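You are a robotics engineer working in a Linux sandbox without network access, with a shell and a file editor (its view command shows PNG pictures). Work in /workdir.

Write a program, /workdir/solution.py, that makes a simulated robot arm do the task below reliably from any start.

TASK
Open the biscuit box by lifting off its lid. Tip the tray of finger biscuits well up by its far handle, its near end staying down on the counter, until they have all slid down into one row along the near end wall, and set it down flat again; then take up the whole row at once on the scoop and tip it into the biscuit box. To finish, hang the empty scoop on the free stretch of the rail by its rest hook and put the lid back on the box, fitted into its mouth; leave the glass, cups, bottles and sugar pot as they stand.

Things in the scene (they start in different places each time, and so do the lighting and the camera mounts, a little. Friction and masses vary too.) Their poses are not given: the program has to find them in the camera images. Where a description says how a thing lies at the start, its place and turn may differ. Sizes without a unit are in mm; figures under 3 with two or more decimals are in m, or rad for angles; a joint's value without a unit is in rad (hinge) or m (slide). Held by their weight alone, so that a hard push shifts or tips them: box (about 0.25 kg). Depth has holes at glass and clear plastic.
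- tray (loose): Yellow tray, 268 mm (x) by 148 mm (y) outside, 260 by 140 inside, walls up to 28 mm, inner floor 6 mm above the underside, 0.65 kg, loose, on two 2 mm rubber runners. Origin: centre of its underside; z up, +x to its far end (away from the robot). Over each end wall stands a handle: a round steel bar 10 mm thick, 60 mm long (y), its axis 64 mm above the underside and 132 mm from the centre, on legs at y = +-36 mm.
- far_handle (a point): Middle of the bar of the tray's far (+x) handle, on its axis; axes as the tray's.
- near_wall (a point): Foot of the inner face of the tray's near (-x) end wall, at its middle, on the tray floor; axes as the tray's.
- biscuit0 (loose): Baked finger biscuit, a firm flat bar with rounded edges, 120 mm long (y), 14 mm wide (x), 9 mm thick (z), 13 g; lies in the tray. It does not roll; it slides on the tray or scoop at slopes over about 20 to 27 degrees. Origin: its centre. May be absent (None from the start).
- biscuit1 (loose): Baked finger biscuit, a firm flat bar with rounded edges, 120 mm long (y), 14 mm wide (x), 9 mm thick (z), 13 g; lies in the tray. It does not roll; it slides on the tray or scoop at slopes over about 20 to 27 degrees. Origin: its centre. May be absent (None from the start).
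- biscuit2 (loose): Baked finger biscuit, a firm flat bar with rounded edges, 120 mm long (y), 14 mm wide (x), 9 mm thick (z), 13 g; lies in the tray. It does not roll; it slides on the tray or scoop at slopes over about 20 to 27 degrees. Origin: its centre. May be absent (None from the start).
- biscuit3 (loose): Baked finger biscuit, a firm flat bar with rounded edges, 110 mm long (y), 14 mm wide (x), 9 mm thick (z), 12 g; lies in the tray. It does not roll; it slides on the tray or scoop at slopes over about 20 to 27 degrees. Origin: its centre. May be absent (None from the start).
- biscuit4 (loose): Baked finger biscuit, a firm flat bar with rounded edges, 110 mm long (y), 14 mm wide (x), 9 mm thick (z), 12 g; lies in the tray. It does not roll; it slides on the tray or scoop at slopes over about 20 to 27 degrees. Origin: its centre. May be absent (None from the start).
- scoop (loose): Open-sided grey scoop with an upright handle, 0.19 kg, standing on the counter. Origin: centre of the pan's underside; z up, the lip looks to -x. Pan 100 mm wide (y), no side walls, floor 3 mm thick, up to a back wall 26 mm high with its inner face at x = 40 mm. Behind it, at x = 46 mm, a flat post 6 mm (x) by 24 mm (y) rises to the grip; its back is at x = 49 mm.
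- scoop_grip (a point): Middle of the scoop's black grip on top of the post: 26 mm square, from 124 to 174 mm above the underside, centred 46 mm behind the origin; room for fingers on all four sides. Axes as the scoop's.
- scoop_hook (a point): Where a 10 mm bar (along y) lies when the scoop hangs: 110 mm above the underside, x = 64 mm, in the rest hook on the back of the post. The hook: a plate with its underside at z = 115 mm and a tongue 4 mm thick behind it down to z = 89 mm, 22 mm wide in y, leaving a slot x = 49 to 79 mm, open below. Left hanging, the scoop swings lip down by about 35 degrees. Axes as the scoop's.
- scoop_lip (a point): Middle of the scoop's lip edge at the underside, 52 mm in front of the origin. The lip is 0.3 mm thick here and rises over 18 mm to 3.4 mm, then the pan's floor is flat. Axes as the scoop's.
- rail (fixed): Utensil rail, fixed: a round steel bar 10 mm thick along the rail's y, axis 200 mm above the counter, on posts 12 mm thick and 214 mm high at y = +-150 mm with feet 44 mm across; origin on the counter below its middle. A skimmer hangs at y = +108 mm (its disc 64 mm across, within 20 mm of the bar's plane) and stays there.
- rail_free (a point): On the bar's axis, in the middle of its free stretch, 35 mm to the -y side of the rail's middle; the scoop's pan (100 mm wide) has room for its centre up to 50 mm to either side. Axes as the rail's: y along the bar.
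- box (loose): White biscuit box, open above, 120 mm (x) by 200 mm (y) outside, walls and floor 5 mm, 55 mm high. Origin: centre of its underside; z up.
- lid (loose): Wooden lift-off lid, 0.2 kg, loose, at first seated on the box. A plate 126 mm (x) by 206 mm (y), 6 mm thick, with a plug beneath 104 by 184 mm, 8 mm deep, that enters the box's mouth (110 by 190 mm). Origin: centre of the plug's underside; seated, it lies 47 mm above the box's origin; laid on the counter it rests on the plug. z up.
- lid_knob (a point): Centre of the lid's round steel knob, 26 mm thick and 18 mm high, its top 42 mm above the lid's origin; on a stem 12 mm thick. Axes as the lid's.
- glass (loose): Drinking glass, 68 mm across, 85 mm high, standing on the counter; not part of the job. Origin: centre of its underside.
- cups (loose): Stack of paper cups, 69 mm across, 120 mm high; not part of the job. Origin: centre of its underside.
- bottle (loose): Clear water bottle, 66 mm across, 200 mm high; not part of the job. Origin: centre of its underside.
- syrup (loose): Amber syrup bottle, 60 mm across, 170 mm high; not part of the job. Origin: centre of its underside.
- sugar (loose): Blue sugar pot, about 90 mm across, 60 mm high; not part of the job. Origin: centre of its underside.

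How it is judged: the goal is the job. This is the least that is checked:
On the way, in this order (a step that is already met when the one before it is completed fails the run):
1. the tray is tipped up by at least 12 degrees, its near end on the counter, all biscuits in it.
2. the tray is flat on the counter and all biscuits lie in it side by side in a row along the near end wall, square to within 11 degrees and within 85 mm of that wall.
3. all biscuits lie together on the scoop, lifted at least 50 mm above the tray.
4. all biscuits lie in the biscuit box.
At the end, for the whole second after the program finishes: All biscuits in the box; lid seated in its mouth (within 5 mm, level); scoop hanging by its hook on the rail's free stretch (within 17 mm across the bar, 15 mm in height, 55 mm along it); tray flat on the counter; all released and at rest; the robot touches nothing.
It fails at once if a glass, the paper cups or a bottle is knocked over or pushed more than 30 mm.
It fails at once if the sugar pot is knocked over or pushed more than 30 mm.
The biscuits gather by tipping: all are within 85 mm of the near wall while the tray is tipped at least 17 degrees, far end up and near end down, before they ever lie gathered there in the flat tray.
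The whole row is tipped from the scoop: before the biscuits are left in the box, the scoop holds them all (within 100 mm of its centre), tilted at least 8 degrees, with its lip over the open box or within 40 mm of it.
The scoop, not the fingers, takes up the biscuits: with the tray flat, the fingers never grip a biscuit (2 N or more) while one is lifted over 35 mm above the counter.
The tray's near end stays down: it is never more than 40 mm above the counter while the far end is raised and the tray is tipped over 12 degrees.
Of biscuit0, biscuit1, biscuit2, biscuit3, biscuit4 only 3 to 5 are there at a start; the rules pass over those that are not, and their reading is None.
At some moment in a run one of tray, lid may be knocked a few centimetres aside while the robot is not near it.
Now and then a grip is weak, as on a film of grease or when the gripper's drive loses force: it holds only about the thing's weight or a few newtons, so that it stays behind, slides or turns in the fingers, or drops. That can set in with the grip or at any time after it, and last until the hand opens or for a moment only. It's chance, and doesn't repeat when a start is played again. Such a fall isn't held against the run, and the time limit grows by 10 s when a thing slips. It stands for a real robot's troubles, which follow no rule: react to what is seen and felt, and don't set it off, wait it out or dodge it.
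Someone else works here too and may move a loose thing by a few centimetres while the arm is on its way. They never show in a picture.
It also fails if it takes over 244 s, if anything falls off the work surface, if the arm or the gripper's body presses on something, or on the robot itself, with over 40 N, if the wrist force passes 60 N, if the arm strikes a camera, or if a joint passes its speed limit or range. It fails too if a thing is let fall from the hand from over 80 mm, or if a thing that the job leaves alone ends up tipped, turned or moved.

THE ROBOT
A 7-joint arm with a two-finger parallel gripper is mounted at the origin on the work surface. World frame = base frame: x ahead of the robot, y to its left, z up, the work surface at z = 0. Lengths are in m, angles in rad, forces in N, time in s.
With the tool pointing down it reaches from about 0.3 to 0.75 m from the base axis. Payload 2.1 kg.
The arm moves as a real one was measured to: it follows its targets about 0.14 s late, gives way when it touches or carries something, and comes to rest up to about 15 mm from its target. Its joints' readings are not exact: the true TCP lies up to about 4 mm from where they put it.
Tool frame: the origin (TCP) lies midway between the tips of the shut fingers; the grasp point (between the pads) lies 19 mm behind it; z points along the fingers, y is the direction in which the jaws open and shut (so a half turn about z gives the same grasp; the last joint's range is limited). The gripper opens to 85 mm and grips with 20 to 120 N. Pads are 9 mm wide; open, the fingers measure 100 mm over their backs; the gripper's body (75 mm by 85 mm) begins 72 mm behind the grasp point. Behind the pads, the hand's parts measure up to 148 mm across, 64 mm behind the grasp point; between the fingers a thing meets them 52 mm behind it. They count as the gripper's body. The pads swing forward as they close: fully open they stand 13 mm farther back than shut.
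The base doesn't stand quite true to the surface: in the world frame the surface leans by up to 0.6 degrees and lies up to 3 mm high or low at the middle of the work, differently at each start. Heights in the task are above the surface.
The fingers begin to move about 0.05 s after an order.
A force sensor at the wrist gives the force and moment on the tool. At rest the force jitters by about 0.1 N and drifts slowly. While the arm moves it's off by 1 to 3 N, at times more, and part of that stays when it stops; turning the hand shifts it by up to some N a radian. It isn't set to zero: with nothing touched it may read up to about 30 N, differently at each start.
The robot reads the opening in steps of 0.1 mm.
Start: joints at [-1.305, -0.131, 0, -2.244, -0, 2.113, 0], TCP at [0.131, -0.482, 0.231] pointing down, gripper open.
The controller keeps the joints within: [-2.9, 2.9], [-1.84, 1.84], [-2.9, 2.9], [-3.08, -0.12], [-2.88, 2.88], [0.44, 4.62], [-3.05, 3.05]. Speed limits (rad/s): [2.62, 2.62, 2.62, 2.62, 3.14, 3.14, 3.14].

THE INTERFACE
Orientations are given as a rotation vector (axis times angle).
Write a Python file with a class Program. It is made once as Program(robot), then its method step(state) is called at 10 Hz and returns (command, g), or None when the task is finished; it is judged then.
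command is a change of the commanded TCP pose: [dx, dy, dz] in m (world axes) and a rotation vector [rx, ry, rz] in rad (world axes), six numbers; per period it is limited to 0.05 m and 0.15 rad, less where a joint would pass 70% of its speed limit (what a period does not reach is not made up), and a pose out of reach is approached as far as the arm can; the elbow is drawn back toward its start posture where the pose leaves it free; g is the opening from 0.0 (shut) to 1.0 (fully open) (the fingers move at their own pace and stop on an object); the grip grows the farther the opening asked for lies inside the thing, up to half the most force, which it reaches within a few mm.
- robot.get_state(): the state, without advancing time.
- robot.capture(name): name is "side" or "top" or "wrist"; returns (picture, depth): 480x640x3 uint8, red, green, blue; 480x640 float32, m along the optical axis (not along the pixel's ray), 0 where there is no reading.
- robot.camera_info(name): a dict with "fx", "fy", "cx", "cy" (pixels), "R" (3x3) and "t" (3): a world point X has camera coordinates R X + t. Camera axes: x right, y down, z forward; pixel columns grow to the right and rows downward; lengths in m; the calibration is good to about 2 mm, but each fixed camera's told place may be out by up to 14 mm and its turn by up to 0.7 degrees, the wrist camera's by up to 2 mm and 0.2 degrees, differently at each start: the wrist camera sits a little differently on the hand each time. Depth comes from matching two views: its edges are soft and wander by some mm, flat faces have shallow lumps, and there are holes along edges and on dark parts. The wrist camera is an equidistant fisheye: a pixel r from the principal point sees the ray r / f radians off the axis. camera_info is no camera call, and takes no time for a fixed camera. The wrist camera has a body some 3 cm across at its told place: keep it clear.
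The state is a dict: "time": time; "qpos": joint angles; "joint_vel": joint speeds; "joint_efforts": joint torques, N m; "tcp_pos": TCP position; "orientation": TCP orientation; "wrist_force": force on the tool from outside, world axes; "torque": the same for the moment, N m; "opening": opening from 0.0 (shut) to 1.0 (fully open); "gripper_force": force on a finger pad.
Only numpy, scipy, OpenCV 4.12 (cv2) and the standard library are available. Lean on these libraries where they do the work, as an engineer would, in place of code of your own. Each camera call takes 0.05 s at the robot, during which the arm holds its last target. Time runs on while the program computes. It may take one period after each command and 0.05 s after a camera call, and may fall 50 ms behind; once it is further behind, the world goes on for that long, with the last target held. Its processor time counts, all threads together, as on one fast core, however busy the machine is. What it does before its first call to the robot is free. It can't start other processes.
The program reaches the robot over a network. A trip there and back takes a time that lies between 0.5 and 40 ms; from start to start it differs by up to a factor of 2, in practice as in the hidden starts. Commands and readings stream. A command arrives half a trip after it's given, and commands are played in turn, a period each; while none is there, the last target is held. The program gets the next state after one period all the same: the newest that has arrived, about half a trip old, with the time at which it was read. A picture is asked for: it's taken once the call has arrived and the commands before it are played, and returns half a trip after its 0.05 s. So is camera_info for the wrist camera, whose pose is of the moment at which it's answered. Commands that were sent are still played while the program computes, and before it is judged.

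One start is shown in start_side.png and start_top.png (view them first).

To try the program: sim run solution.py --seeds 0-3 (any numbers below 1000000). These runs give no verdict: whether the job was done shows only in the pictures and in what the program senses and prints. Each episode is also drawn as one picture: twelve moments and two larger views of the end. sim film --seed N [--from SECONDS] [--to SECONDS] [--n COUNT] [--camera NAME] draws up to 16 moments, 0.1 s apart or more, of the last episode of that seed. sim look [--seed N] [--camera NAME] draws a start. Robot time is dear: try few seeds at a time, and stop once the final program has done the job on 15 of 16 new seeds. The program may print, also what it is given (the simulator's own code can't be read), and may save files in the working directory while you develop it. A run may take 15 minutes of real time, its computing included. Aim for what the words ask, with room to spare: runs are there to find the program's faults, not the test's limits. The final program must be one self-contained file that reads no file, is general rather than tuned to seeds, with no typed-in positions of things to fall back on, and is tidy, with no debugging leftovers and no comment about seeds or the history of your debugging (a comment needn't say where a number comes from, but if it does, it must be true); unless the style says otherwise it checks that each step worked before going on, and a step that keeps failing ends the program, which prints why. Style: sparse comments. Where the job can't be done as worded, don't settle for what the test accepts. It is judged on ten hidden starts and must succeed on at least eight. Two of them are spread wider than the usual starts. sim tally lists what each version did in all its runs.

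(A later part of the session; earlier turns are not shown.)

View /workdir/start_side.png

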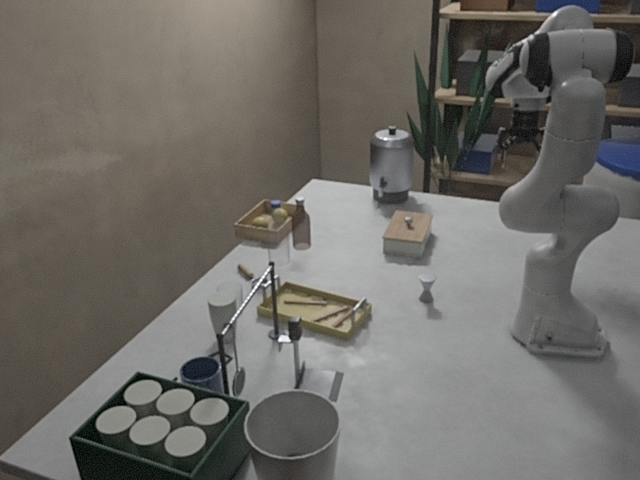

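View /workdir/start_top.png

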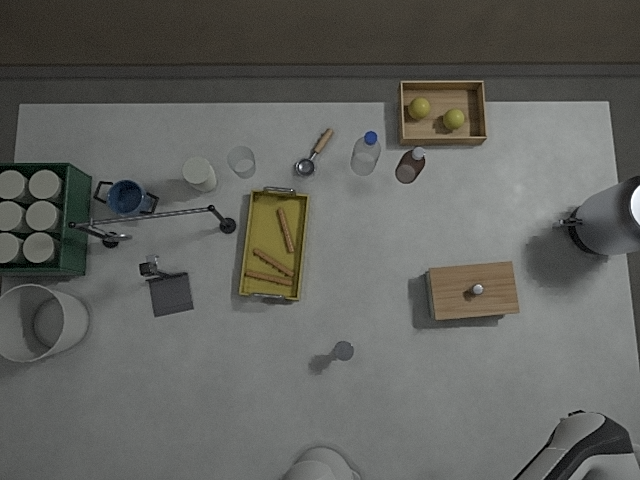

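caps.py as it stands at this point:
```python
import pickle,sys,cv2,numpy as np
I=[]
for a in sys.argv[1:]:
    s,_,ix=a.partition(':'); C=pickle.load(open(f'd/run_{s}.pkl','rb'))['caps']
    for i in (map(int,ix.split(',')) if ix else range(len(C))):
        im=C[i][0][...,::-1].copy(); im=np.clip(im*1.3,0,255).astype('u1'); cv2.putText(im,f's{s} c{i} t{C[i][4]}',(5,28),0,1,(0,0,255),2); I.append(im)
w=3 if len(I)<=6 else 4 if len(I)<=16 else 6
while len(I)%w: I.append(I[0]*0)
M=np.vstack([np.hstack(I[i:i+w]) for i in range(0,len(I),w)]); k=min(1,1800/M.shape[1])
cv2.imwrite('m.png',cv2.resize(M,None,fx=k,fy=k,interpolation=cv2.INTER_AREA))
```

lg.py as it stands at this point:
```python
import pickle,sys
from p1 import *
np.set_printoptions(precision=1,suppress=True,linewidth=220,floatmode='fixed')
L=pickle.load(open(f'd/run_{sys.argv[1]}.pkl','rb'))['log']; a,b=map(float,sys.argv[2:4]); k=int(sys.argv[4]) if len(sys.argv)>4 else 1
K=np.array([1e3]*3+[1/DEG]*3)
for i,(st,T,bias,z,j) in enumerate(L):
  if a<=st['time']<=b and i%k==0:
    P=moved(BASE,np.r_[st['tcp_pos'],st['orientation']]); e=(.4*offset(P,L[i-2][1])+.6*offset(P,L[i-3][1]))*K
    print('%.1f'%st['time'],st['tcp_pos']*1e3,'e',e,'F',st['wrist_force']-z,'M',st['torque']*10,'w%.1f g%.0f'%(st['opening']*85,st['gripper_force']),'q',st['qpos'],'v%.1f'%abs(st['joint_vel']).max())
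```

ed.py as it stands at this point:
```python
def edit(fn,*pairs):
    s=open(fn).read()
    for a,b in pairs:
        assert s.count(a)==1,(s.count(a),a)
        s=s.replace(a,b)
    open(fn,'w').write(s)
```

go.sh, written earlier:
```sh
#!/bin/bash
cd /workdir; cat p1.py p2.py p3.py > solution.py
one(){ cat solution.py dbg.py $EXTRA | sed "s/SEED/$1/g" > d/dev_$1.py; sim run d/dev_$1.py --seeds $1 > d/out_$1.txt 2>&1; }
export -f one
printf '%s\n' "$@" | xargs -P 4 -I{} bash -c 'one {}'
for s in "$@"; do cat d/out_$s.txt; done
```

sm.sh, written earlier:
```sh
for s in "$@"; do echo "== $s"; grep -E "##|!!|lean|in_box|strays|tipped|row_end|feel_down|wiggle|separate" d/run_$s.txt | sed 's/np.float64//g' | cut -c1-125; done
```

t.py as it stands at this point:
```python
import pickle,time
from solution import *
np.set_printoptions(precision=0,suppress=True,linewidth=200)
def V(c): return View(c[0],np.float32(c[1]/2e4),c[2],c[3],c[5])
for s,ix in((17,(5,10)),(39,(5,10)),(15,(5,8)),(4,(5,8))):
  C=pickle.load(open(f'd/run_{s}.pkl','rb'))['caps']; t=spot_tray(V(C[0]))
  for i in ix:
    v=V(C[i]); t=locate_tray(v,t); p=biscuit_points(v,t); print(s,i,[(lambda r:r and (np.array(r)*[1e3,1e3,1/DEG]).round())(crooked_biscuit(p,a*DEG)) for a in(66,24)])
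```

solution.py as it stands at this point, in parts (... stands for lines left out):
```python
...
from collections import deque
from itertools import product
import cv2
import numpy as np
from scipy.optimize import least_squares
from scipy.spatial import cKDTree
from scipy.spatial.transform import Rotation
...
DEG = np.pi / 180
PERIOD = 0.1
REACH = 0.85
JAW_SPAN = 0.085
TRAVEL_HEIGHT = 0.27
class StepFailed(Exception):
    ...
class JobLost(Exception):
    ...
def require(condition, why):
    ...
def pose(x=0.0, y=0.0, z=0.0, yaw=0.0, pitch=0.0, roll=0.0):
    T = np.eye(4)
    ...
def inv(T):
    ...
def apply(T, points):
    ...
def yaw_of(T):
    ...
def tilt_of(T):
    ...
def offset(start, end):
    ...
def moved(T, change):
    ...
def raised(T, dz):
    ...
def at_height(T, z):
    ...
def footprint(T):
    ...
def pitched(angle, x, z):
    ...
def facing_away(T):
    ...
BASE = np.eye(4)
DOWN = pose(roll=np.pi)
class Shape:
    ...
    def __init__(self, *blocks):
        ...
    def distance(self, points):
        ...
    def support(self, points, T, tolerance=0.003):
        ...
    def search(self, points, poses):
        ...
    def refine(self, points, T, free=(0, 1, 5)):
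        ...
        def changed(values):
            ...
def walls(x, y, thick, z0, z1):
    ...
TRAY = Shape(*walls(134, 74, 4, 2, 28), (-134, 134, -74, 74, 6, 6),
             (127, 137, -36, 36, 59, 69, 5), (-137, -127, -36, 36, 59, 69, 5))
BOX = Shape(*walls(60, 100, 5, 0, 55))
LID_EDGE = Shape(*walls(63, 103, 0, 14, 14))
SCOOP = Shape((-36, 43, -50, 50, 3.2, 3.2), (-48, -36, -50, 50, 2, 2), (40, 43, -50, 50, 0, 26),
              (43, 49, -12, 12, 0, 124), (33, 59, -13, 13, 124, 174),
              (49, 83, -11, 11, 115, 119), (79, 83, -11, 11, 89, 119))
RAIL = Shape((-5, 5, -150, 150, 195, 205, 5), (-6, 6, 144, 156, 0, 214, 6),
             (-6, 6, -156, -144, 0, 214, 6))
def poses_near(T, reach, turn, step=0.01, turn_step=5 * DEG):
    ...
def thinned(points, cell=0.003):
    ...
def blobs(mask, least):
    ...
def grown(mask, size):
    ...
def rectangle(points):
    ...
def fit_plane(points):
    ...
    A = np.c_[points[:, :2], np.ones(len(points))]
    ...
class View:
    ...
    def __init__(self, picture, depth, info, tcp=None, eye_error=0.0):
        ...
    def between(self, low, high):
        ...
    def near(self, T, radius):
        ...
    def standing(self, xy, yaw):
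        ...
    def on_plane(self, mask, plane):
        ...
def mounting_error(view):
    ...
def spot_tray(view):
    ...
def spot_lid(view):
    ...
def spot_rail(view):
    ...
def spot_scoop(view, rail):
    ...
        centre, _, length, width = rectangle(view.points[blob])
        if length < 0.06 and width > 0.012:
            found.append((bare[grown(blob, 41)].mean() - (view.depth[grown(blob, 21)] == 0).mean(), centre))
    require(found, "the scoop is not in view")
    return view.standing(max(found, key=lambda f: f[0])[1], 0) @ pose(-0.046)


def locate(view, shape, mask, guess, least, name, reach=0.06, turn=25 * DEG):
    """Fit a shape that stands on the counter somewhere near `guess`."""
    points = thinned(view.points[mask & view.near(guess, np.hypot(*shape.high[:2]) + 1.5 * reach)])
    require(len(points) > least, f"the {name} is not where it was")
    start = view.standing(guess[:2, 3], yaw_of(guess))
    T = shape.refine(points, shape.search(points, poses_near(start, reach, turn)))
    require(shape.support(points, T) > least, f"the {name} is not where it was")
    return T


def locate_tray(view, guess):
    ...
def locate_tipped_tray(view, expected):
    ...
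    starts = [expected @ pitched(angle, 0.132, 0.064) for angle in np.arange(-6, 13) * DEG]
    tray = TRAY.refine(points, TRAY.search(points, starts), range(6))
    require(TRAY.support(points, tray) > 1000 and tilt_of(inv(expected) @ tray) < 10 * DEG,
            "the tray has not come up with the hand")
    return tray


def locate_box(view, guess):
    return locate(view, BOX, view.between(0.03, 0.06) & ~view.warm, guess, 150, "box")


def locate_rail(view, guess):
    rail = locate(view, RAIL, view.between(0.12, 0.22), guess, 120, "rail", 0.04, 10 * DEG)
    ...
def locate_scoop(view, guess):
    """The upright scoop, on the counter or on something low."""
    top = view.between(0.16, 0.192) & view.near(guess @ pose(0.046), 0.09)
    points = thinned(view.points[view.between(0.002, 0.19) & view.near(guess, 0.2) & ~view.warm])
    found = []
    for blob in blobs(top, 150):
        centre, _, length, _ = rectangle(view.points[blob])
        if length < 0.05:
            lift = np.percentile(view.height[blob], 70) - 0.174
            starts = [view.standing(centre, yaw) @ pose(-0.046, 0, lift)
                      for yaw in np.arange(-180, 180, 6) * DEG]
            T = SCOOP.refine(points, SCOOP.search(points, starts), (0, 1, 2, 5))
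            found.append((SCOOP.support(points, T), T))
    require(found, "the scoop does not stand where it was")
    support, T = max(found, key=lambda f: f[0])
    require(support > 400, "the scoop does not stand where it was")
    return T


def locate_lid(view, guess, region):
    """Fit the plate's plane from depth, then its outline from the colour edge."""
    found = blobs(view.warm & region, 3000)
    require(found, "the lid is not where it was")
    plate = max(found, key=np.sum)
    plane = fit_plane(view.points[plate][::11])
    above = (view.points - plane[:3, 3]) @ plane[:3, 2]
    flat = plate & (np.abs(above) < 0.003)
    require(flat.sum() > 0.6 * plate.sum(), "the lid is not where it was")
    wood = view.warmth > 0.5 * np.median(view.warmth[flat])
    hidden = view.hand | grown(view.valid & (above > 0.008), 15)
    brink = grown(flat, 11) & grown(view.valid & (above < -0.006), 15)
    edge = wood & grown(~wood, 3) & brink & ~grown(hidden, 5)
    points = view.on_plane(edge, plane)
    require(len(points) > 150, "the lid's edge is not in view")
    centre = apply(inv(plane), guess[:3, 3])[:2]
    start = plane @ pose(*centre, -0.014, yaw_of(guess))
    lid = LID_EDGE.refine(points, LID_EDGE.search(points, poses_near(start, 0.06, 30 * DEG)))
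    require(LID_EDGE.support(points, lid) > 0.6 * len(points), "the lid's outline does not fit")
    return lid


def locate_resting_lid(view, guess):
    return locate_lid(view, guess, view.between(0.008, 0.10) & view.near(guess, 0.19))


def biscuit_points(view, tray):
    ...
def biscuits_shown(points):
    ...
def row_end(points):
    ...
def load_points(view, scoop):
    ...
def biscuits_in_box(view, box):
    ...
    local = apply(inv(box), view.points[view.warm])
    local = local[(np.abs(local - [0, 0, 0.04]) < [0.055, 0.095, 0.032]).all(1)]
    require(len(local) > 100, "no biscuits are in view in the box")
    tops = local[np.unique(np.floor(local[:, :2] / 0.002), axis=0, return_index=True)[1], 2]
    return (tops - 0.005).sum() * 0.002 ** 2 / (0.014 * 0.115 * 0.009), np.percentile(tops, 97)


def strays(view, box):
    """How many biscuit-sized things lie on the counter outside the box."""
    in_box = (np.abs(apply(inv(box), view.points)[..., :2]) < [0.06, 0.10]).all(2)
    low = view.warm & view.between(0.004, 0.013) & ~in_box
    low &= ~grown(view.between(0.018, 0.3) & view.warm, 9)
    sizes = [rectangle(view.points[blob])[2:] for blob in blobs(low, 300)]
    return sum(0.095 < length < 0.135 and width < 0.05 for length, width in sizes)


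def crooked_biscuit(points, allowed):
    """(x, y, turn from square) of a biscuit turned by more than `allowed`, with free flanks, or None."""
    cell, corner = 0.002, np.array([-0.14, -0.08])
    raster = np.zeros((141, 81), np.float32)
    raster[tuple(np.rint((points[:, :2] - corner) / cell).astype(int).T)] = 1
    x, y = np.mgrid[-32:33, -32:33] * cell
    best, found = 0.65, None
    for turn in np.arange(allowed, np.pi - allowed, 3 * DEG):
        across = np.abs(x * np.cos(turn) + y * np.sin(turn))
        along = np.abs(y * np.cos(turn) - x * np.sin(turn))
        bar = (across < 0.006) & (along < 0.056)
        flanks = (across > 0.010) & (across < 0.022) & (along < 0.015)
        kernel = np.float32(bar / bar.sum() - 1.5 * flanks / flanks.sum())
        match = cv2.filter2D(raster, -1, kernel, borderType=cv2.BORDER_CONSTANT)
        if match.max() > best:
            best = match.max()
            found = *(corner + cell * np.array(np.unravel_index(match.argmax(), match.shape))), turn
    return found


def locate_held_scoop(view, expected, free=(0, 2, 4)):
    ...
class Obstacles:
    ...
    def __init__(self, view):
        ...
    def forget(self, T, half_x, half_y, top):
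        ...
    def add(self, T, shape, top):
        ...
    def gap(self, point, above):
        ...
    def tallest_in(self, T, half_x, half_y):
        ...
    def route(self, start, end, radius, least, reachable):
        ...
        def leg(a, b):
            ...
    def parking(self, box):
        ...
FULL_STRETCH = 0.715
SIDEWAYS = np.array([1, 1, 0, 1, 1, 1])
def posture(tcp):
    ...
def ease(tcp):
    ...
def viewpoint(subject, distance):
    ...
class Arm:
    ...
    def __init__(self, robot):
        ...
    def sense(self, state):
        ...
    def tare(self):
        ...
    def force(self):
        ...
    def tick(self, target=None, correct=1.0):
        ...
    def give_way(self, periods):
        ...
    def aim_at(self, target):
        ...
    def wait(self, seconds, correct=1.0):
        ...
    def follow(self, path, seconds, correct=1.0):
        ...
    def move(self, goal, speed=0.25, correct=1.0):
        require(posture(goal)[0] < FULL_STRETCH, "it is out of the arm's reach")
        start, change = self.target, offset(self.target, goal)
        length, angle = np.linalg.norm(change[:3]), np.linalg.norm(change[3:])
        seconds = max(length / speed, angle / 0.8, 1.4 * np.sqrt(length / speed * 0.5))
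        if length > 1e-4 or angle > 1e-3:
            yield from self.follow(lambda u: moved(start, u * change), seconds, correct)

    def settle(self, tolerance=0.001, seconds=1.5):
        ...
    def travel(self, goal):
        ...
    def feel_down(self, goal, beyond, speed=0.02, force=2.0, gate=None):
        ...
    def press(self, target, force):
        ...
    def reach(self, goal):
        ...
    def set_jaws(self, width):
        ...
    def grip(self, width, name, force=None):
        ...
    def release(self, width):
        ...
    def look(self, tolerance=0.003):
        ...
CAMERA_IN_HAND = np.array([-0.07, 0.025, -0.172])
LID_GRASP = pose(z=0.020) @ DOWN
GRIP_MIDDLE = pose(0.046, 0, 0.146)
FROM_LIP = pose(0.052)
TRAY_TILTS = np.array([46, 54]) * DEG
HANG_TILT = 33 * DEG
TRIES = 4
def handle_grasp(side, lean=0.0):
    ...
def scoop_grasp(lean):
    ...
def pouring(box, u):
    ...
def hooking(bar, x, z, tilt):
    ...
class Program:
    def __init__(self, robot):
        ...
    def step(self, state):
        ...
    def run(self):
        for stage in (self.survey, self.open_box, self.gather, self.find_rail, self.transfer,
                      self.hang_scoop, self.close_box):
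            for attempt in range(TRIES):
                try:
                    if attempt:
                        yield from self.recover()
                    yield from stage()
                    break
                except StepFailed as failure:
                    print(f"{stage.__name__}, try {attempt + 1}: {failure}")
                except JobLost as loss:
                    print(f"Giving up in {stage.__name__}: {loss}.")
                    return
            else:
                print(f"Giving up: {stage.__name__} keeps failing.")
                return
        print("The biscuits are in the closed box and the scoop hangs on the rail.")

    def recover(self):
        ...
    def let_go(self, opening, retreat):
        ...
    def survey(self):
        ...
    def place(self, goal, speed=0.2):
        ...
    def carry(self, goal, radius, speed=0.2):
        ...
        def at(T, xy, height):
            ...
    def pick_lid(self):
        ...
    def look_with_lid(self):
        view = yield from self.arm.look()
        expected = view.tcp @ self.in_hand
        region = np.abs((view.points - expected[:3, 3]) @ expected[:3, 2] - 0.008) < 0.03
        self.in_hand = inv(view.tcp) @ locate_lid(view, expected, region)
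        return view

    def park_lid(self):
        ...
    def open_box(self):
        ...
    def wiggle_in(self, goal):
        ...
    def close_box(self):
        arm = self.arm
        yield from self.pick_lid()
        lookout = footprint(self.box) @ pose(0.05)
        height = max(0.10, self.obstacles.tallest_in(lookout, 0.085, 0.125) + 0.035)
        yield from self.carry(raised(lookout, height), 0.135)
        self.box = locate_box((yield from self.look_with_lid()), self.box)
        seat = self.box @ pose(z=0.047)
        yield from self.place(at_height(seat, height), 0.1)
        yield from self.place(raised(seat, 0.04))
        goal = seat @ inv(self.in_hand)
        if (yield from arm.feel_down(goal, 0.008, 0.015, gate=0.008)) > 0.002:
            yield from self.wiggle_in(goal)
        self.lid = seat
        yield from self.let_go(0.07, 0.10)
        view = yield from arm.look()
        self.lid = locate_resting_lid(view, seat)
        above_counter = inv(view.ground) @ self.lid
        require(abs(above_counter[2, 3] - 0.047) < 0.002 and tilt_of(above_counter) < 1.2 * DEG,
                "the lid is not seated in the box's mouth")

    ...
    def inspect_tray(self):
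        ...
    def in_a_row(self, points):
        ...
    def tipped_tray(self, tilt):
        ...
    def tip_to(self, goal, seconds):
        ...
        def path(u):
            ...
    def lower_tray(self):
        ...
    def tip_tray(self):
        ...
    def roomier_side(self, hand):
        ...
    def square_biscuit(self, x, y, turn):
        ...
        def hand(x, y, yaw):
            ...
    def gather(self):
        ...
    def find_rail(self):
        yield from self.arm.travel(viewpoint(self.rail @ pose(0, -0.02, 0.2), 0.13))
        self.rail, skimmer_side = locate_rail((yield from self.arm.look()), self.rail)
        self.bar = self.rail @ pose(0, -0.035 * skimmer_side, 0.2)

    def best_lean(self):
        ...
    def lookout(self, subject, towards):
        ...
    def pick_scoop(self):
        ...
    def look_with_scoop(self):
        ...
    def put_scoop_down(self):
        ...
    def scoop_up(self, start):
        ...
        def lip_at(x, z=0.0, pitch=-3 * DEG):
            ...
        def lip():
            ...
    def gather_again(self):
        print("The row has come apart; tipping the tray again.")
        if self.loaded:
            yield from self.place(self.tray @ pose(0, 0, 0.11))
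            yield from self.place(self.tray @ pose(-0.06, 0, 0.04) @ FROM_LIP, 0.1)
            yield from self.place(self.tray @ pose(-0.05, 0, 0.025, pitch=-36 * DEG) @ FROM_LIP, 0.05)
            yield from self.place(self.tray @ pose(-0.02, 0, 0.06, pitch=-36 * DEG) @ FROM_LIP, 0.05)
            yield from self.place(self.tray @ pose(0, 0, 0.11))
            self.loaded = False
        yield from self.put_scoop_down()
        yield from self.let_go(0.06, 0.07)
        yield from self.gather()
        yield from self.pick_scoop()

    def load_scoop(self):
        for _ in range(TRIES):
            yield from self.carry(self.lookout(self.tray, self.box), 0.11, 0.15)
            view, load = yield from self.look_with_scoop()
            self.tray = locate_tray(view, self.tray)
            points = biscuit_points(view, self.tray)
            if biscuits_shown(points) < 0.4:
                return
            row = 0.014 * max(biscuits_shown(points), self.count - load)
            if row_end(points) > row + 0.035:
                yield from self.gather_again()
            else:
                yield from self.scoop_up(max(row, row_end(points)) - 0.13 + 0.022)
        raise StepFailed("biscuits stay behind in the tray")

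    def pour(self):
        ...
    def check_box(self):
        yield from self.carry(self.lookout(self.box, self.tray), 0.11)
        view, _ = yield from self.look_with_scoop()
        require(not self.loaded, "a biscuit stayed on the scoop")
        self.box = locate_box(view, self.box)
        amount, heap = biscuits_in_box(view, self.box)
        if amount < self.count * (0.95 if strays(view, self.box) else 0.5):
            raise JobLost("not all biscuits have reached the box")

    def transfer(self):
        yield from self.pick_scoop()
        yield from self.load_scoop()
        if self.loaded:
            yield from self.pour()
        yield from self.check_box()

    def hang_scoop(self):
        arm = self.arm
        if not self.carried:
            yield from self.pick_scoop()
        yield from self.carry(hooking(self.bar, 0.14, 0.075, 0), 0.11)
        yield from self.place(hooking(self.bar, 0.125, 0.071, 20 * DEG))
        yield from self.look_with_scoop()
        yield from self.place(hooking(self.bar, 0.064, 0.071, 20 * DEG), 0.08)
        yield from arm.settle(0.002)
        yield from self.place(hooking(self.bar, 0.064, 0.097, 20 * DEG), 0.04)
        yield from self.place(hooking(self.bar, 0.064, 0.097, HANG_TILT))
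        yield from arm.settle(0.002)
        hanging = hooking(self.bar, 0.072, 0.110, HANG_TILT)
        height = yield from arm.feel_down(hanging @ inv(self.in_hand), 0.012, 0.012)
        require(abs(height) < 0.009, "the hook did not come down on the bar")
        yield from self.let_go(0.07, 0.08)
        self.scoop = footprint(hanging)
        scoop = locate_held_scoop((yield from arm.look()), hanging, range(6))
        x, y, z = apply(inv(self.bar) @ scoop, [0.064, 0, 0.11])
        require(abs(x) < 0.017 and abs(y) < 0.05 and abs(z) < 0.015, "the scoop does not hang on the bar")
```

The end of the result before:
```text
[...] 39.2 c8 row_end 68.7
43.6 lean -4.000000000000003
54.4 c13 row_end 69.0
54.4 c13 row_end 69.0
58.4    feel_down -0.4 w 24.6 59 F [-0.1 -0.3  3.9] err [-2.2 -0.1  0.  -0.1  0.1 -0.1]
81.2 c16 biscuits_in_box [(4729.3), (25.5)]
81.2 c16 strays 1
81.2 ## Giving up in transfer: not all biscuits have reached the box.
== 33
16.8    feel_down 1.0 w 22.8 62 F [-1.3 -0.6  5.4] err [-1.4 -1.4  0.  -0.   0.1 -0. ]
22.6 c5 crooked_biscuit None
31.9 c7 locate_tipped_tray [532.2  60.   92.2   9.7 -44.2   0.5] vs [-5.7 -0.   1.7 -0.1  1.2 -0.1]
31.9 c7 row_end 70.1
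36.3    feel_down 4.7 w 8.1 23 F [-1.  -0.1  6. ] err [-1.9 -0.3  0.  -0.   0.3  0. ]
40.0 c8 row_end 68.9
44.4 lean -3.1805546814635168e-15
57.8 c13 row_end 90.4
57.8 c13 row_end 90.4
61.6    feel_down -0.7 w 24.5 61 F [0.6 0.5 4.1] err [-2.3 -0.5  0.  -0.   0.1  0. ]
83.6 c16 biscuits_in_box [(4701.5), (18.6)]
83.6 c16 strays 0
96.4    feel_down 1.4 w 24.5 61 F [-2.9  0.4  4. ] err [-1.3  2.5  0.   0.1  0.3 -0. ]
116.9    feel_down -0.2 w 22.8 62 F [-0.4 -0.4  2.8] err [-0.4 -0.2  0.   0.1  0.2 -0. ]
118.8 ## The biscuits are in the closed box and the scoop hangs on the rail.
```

```bash
cd /workdir; python3 caps.py 25:13,14,15,16 17:5,6 39:10,11 33:13,14,16,18; awk '$1>23&&$1<37' d/run_17.txt; grep -h "locate_tray\|biscuits_shown" d/run_33.txt d/run_25.txt; python3 lg.py 39 100 135 1 | awk '{v=substr($NF,2); if (v>1.2) print}' | cut -c1-60,130-220
```

View /workdir/m.png

```text
23.1 c5 locate_tray [556.4 -90.2   1.5   0.5  -0.2   0.9]
23.1 c5 biscuits_shown 3016.1
23.1 c5 crooked_biscuit [np.float64(64.0), np.float64(28.0), np.float64(1466.1)]
23.1 > square_biscuit [np.float64(64.0), np.float64(28.0), np.float64(1466.1)]
28.4    reach None w 28.0 0 F [0.4 0.  1.2] err [-0.2 -0.5  0.6 -0.2 -0.  -0. ]
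29.2    grip None w 12.7 9 F [0.6 0.1 1.3] err [-0.4 -0.6  0.3 -0.2 -0.   0. ]
34.8 > inspect_tray []
36.4 c6 locate_tray [556.2 -90.5   1.6   0.4  -0.2   0.8]
36.4 c6 crooked_biscuit None
36.4 > tip_tray []
22.6 c5 locate_tray [575.7  69.3  -1.   10.2   0.6   0.4]
22.6 c5 biscuits_shown 4959.0
24.7 c6 locate_tray [575.2  68.4  -0.3  10.2   0.6   0.4]
31.9 c7 biscuits_shown 4966.5
31.9 c7 biscuits_shown 4966.5
40.0 c8 locate_tray [576.6  69.4  -0.8  10.    0.5   0.4]
40.0 c8 biscuits_shown 4956.5
40.0 c8 biscuits_shown 4956.5
51.0 c12 biscuits_shown 0.0
57.8 c13 biscuits_shown 29.8
57.8 c13 locate_tray [519.1  93.8  -0.4  10.5   0.7   0.2]
57.8 c13 biscuits_shown 4655.9
57.8 c13 biscuits_shown 4655.9
57.8 c13 biscuits_shown 4655.9
57.8 c13 biscuits_shown 4655.9
71.9 c14 biscuits_shown 5165.2
71.9 c14 locate_tray [514.   93.   -1.1  10.8   0.7   0.2]
71.9 c14 biscuits_shown 0.0
73.4 c15 biscuits_shown 5217.4
83.6 c16 biscuits_shown 52.2
89.5 c17 biscuits_shown 0.0
21.8 c5 locate_tray [554.  -19.    1.6  -8.9   0.7   0.2]
21.8 c5 biscuits_shown 4901.9
23.9 c6 locate_tray [553.9 -19.4   2.5  -9.    0.7   0.2]
31.1 c7 biscuits_shown 5078.3
31.1 c7 biscuits_shown 5078.3
39.2 c8 locate_tray [554.3 -18.8   1.8  -8.8   0.6   0.2]
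39.2 c8 biscuits_shown 4951.6
39.2 c8 biscuits_shown 4951.6
49.7 c12 biscuits_shown 0.0
54.4 c13 biscuits_shown 0.0
54.4 c13 locate_tray [553.2 -20.4   1.2  -8.9   0.7  -0.1]
54.4 c13 biscuits_shown 5036.0
54.4 c13 biscuits_shown 5036.0
54.4 c13 biscuits_shown 5036.0
54.4 c13 biscuits_shown 5036.0
68.0 c14 biscuits_shown 5224.8
68.0 c14 locate_tray [546.2 -19.    1.1  -8.7   0.7  -0. ]
68.0 c14 biscuits_shown 9.9
69.9 c15 biscuits_shown 5237.3
81.2 c16 biscuits_shown 57.1
114.7 [540.3 344.5 241.0] e [ 1.6  2.7  1.0  0.1 -1.1  0.5] 3 -1.0  2.8  1.3] v1.5
114.8 [540.8 339.1 239.0] e [ 4.4  8.6  2.6  0.4 -1.9  0.8] 3 -0.8  2.8  1.2] v2.1
114.9 [543.2 331.1 240.3] e [ 8.3 17.6  0.6  0.7 -1.2  1.3] 3 -0.6  2.7  1.0] v2.2
115.0 [546.1 325.3 243.9] e [13.4 24.8 -3.8  1.0 -0.3  1.5] 2 -0.4  2.6  0.8] v1.8
126.6 [ 515.9 -376.5  223.5] e [-2.1 -3.5 -2.9 -0.5  1.8  0.2  0.6  2.5 -1.2] v1.5
126.7 [ 519.4 -377.8  220.7] e [-7.2 -2.2 -2.3 -0.8  2.0  0.-2.2  0.8  2.5 -1.3] v1.6
```

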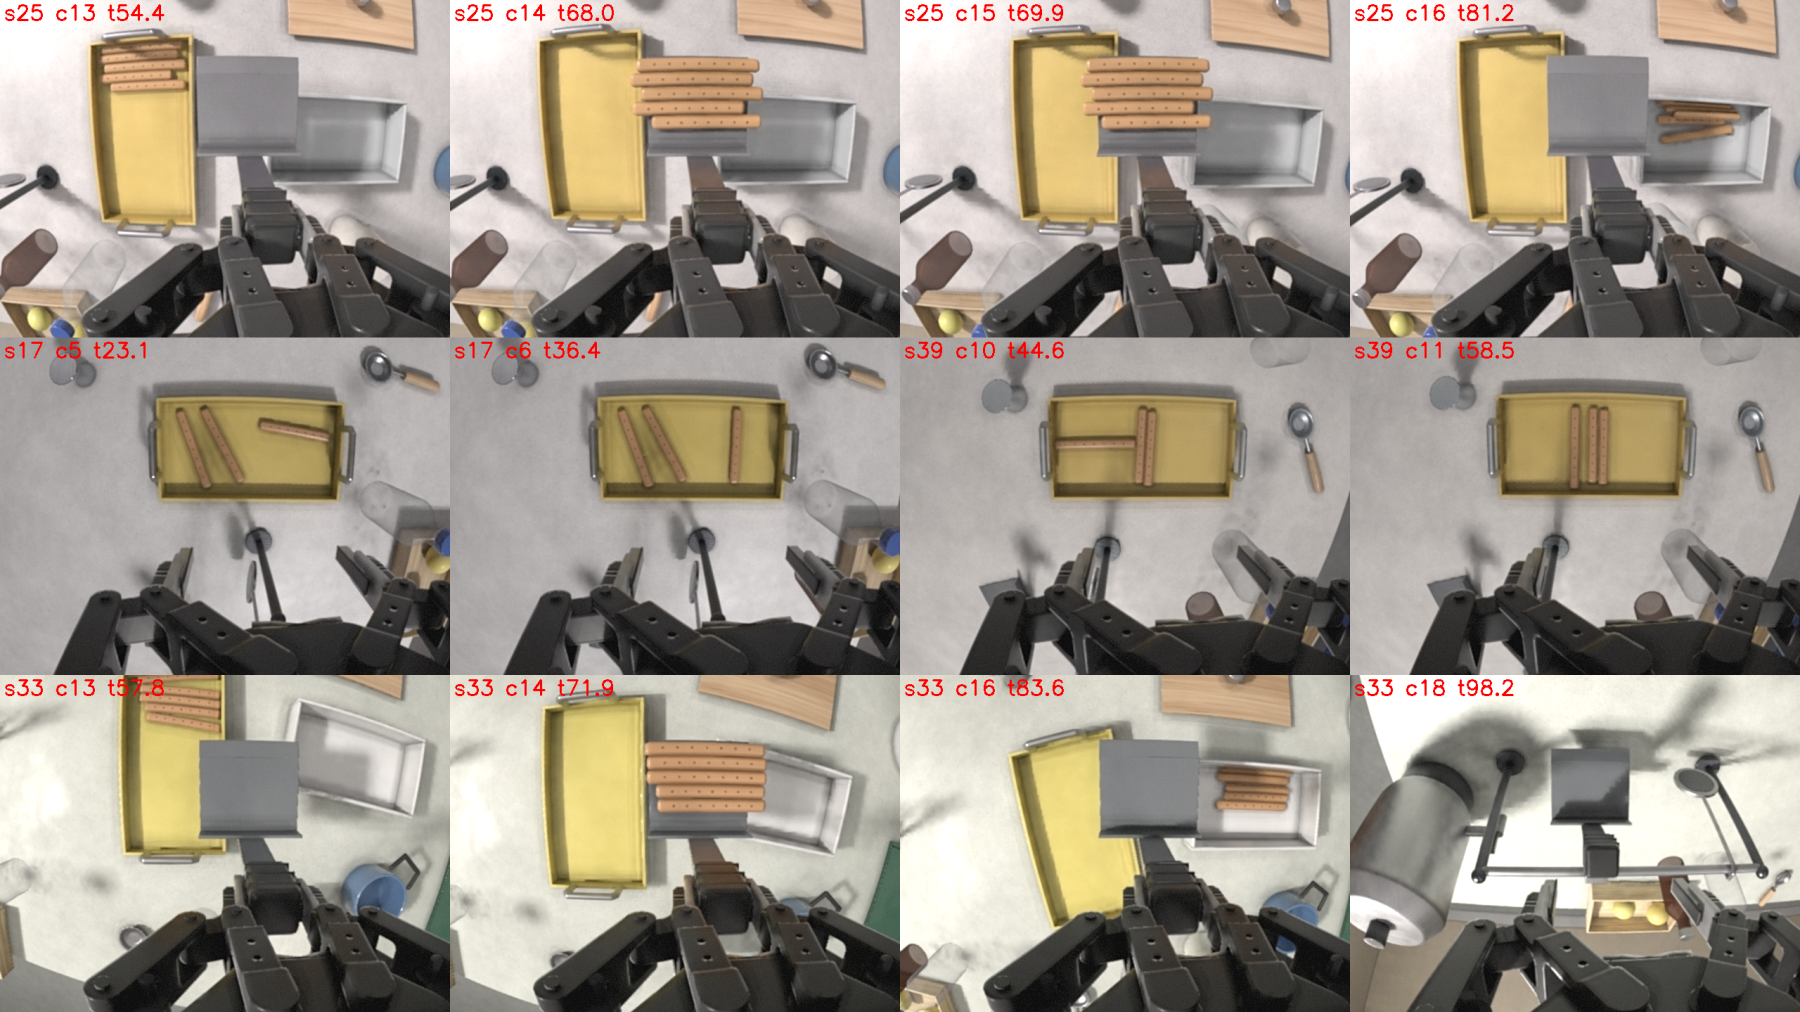

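```bash
cd /workdir; python3 - <<'E'
from ed import edit
s=open('p1.py').read(); a=s.index("def strays"); b=s.index("def crooked_biscuit")
s=s[:a]+'''def strays(view, box, tray):
    """How many biscuit-sized things lie on the counter round the box."""
    low = view.warm & view.between(0.005, 0.011) & view.near(box, 0.2)
    for T, half in ((box, [0.06, 0.10]), (tray, [0.145, 0.085])):
        low &= (np.abs(apply(inv(T), view.points)[..., :2]) > half).any(2)
    sizes = [rectangle(view.points[blob])[2:] for blob in blobs(low, 500)]
    return sum(length < 0.135 and width > 0.008 for length, width in sizes)


'''+s[b:]
open('p1.py','w').write(s)
edit('p1.py',("reach=0.06, turn=25 * DEG","reach=0.09, turn=25 * DEG"),("np.hypot(*shape.high[:2]) + 1.5 * reach","np.hypot(*shape.high[:2]) + 1.2 * reach"),
("poses_near(start, 0.06, 30 * DEG)","poses_near(start, 0.02, 45 * DEG, 0.005, 3 * DEG)"),
("    centre = apply(inv(plane), guess[:3, 3])[:2]\n","    centre = guess[:2, 3] if held else rectangle(view.points[flat])[0]\n    centre = apply(inv(plane), np.r_[centre, np.median(points[:, 2])])[:2]\n"),
("def locate_lid(view, guess, region):","def locate_lid(view, guess, region, held=False):"),
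("view.near(guess, 0.19))","view.near(guess, 0.24))"),
("    plate = max(found, key=np.sum)\n","    plate = min(found, key=lambda blob: np.median(view.hue[blob]) - blob.sum() / 1e5)\n"),
("view.near(guess @ pose(0.046), 0.09)","view.near(guess @ pose(0.046), 0.11)"),
)
edit('p2.py',("angle / 0.8,","angle / min(0.8, 4 * speed),"))
edit('p3.py',("""        if amount < self.count * (0.95 if strays(view, self.box) else 0.5):
""","""        if amount < (self.count - 0.6 if strays(view, self.box, self.tray) else self.count / 2):
"""),
("""            raise JobLost("not all biscuits have reached the box")
""","""            raise JobLost("not all biscuits have reached the box")
        if heap > 0.046:
            raise JobLost("the biscuits are heaped too high for the lid")
"""),
("locate_lid(view, expected, region)","locate_lid(view, expected, region, held=True)"),
("""            view, load = yield from self.look_with_scoop()
            self.tray = locate_tray(view, self.tray)
""","""            view, load = yield from self.look_with_scoop()
            before, self.tray = self.tray, locate_tray(view, self.tray)
            if np.linalg.norm(offset(before, self.tray)[:2]) > 0.025:
                yield from self.place(self.lookout(self.tray, self.box), 0.15)
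                view, load = yield from self.look_with_scoop()
                self.tray = locate_tray(view, self.tray)
"""),
("0.125, 0.071, 20 * DEG))","0.125, 0.071, 20 * DEG), 0.1)"),("0.064, 0.097, HANG_TILT))","0.064, 0.097, HANG_TILT), 0.07)"),
("-0.035 * skimmer_side","-0.03 * skimmer_side"),
("pitch=-36 * DEG) @ FROM_LIP, 0.05)\n            yield from self.place(self.tray @ pose(-0.02","pitch=-36 * DEG) @ FROM_LIP, 0.07)\n            yield from self.place(self.tray @ pose(-0.02"),
)
E
cat p1.py p2.py p3.py > solution.py; cat > t.py <<'E'
import pickle,time,re
from solution import *
np.set_printoptions(precision=1,suppress=True,linewidth=200)
def V(c): return View(c[0],np.float32(c[1]/2e4),c[2],c[3],c[5])
for s in (4,15,17,25,33,39):
  C=pickle.load(open(f'd/run_{s}.pkl','rb'))['caps']; txt=open(f'd/run_{s}.txt').read()
  for i,p in re.findall(r'c(\d+) locate_lid \[(.*?)\]',txt):
    p=np.array(p.split(),float); T=pose(*p[:3]/1e3,*p[3:]*DEG); v=V(C[int(i)])
    if p[2]>80: continue
    try: L=locate_resting_lid(v,pose(.05,.04)@T@pose(yaw=.3)); print(s,i,offset(T,L)[[0,1,5]]*1e3,end=' ')
    except StepFailed as e: print(s,i,e)
  i=int(re.findall(r'c(\d+) strays',txt)[0]); g=lambda n:(lambda p:pose(*p[:3]/1e3,*p[3:]*DEG))(np.array(re.findall(n+r' \[(.*?)\]',txt)[-1].split(),float))
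  print('stray',strays(V(C[i]),g('locate_box'),g('locate_tray')))
E
python3 t.py
cat > x4.py <<'E'
_CASE={12:('load_scoop',1,2.0,25.95),13:('load_scoop',2,0.3,25.95),14:('scoop_up',1,4.5,25.8),16:('hang_scoop',1,2.5,27)}[SEED]
_S=dict(n=0,t=None,over=False)
def _hook(name):
    f=getattr(_Prog,name)
    def g(s,*a,**k):
        if _S['t'] is None and _CASE[1]==1: _S['t']=s.arm.state['time']+_CASE[2]
        r=yield from f(s,*a,**k)
        if _S['t'] is None: _S['t']=s.arm.state['time']+_CASE[2]
        return r
    g.__name__=name; setattr(_Prog,name,g)
_hook('scoop_up' if _CASE[1]==2 else _CASE[0])
_Dev=Program
class Program(_Dev):
    def step(s,st):
        c=super().step(st)
        if c and _S['t'] and st['time']>_S['t'] and not _S['over']:
            if c[1]>0: _S['over']=True
            else:
                if not _S['n']: _say('!! INJECT'); _S['n']=1
                return c[0],(_CASE[3]/85 if st['gripper_force']>0.05 or st['opening']*85>26.2 else 0.) 
        return c
TRIES=3
E
sed -i 's/return c\[0\],.*/return c[0],_CASE[3]\/85 if st["time"]<_S["t"]+1.0 or st["gripper_force"]>0.05 else 0./' x4.py
EXTRA=x4.py ./go.sh 12 13 14 16 | grep -v -E "^1 run"; bash sm.sh 12 13 14 16
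```

```text
4 2 [-0.  -0.   0.6] 4 3 [-0.   0.   0.7] 4 4 [-0.  -0.   0.8] 4 19 [-0.  -0.   0.4] 4 20 [-0.   0.   0.2] 4 22 [ 0.  -0.  -0.3] stray 0
15 2 [-0.   0.1  0.3] 15 3 [-0.  -0.  -0.3] 15 4 [-0.   0.   0.4] 15 19 [0.  0.  0.2] 15 20 [-0.  -0.  -0.1] 15 22 [ 0.  -0.   0.3] stray 0
17 2 [-0.  -0.  -0.3] 17 3 [0.  0.  0.2] 17 4 [ 0.  -0.   0.9] 17 20 [ 0.  -0.  -0.4] 17 21 [-0.  -0.   0.2] 17 23 [-0.  -0.  -0.8] stray 0
25 2 [0.  0.  0.6] 25 3 [ 0.   0.  -0.4] 25 4 [ 0. -0. -0.] stray 0
33 2 [ 0.  -0.  -0.4] 33 3 [-0.1 -0.  -0.2] 33 4 [-0.   0.   0.8] 33 19 [ 0.   0.  -0.2] 33 20 [0.  0.  0.1] 33 22 [ 0.  -0.   0.2] stray 0
39 2 [ 0.   0.  -0.5] 39 3 [-0.   0.   0.7] 39 4 [ 0.  -0.  -0.5] 39 25 [-0.  -0.   0.1] 39 26 [-0.  -0.   0.5] 39 28 [ 0.  -0.   0.4] stray 0
seed 12: ran (174.82 s, 4.39 s of it while the program computed)
  peaks (forces smoothed over 0.04 s; joint_speed as a share of its limit): {'wrist_N': 8.02, 'joint_speed': 0.6}; upsets: ['tray knocked at 13.6 s']
  printed:
    17.3 open_box, try 1: the hand ran into something
    73.2 transfer, try 1: the thing slipped out of the fingers
    86.8 transfer, try 2: the scoop has shifted in the fingers
    173.3 The biscuits are in the closed box and the scoop hangs on the rail.
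seed 12 drawn, picture: /workdir/pics/film_65_12.png
seed 13: ran (80.48 s, 2.3 s of it while the program computed)
  peaks (forces smoothed over 0.04 s; joint_speed as a share of its limit): {'wrist_N': 5.31, 'joint_speed': 0.5}; upsets: ['tray knocked at 43.4 s']
  printed:
    72.9 transfer, try 1: the thing slipped out of the fingers
    75.8 transfer, try 2: the scoop does not stand where it was
    79.1 transfer, try 3: the scoop does not stand where it was
    79.1 Giving up: transfer keeps failing.
seed 13 drawn, picture: /workdir/pics/film_66_13.png
seed 14: ran (175.46 s, 4.88 s of it while the program computed)
  peaks (forces smoothed over 0.04 s; joint_speed as a share of its limit): {'wrist_N': 7.8, 'joint_speed': 0.47}; upsets: ['lid knocked at 42.7 s']
  printed:
    58.9 transfer, try 1: the scoop has shifted in the fingers
    95.0 transfer, try 2: the scoop has shifted in the fingers
    173.9 The biscuits are in the closed box and the scoop hangs on the rail.
seed 14 drawn, picture: /workdir/pics/film_63_14.png
seed 16: stopped at 47.24 s: the arm or the gripper's body pressed on something with over 40 N (gripper body on rail_c2) (47.24 s, 1.26 s of it while the program computed)
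  peaks (forces smoothed over 0.04 s; joint_speed as a share of its limit): {'wrist_N': 39.63, 'joint_speed': 0.73}
  printed:
    46.6 gather, try 1: the fingers missed the tray's handle
seed 16 drawn, picture: /workdir/pics/film_64_16.png
== 12
12.6 !! pinch 16.2 24.9
12.9 !! pinch 66.0 22.3
17.3 ## open_box, try 1: the hand ran into something
20.8    feel_down 2.1 w 22.3 66 F [-0.2 -0.2  3.1] err [-0.7 -1.3  0.  -0.1 -0.  -0. ]
34.0    feel_down -0.9 w 22.8 63 F [-0.6 -0.4  3.2] err [-0.9 -1.1  0.  -0.1  0.  -0. ]
39.8 c7 crooked_biscuit None
50.0 c9 locate_tipped_tray [588.8  50.8  98.4  -4.1 -46.2   0.1] vs [-3.3 -1.1  1.5  0.1 -0.   0. ]
50.0 c9 row_end 42.3
54.5    feel_down 1.8 w 8.1 23 F [-3.5 -0.4  5.7] err [-1.4  0.1  0.  -0.   0.2  0. ]
58.1 c10 row_end 41.8
62.6 lean -4.000000000000003
70.5 !! INJECT
70.6 !! pinch 3.4 26.0
72.9 !! pinch 62.4 22.5
73.0 !! pinch 2.6 25.7
73.2 ## transfer, try 1: the thing slipped out of the fingers
75.9 lean -4.000000000000003
86.0 !! pinch 15.3 25.4
86.1 !! pinch 64.7 23.6
86.8 ## transfer, try 2: the scoop has shifted in the fingers
94.8    feel_down 7.8 w 23.6 65 F [-0.2  0.1  2.1] err [-1.2  0.3  0.  -0.1  0.2 -0.1]
98.0 lean -4.000000000000003
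111.7 c21 row_end 40.8
111.7 c21 row_end 40.8
115.7    feel_down -0.9 w 24.5 59 F [-0.  -0.4  3.6] err [-2.8 -0.1  0.  -0.1  0.1 -0.1]
137.4 c24 biscuits_in_box [(3038.2), (23.8)]
137.4 c24 strays 0
150.0    feel_down 1.1 w 24.5 61 F [-1.6  0.8  2.4] err [-1.5 -0.1  0.   0.1  0.3 -0. ]
171.3    feel_down -0.5 w 22.8 62 F [ 0.1 -0.2  0.7] err [0.1 0.1 0.  0.1 0.1 0. ]
173.3 ## The biscuits are in the closed box and the scoop hangs on the rail.
== 13
16.0    feel_down 4.0 w 22.6 63 F [-0.2  0.1  3.7] err [-2.2 -1.4  0.  -0.1  0.2  0. ]
21.8 c5 crooked_biscuit None
31.5 c7 locate_tipped_tray [514.7  65.9  96.2  -2.6 -45.3   0.8] vs [-2.7 -1.4  1.2 -0.1  0.4 -0.1]
31.5 c7 row_end 69.4
35.9    feel_down 0.9 w 8.1 24 F [-5.7 -0.9  5.7] err [ 0.9  0.2  0.   0.  -0.1 -0. ]
39.6 c8 row_end 68.8
44.4 lean -18.0
60.3 c14 row_end 74.9
60.3 c14 row_end 74.9
64.2    feel_down 0.2 w 24.6 59 F [-0.1 -0.1  3.6] err [-3.5  0.3  0.   0.   0.2  0. ]
71.9 !! INJECT
72.0 !! pinch 1.4 26.0
72.9 ## transfer, try 1: the thing slipped out of the fingers
75.8 ## transfer, try 2: the scoop does not stand where it was
79.1 ## transfer, try 3: the scoop does not stand where it was
79.1 ## Giving up: transfer keeps failing.
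== 14
17.4    feel_down -3.1 w 22.9 62 F [-1.  -0.3  4.6] err [-0.9 -1.3  0.  -0.   0.1  0. ]
23.5 c5 crooked_biscuit None
33.7 c7 locate_tipped_tray [531.8 -54.7  94.7  -9.8 -45.7   0.2] vs [-4.6 -0.8  1.8  0.1  0.4 -0. ]
33.7 c7 row_end 42.1
37.8    feel_down 2.6 w 8.1 23 F [-3.5  0.1  4.6] err [-1.2  0.1  0.  -0.   0.1 -0. ]
41.5 c8 row_end 42.0
46.3 lean -3.1805546814635168e-15
58.9 ## transfer, try 1: the scoop has shifted in the fingers
65.9    feel_down 3.8 w 24.3 60 F [0.  0.4 2.9] err [-0.7 -0.3  0.   0.  -0.   0. ]
69.4 lean -3.1805546814635168e-15
81.8 c17 row_end 48.8
81.8 c17 row_end 48.8
85.7    feel_down -0.9 w 24.6 59 F [ 0.5 -0.4  4.2] err [-2.7  0.6  0.  -0.   0.1  0. ]
86.3 !! INJECT
86.5 !! pinch 4.5 25.7
95.0 ## transfer, try 2: the scoop has shifted in the fingers
99.3    feel_down 8.7 w 25.9 4 F [0.7 0.5 2.6] err [ 1.3 -0.8  0.  -0.2  0.2 -0. ]
102.8 lean -3.1805546814635168e-15
111.5 c22 row_end 14.7
111.5 c22 row_end 14.7
115.5    feel_down -1.0 w 24.6 59 F [ 0.3 -0.3  3.8] err [-1.8  1.3  0.   0.1  0.1 -0. ]
137.9 c25 biscuits_in_box [(2872.1), (18.8)]
137.9 c25 strays 0
151.1    feel_down 1.7 w 24.5 62 F [-2.1  0.8  3.2] err [-1.7  1.8  0.   0.   0.3 -0. ]
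172.0    feel_down -0.3 w 22.6 63 F [-0.4 -0.4  1.5] err [-0.1  0.1  0.   0.   0.   0.1]
173.9 ## The biscuits are in the closed box and the scoop hangs on the rail.
== 16
grep: d/run_16.txt: No such file or directory
```

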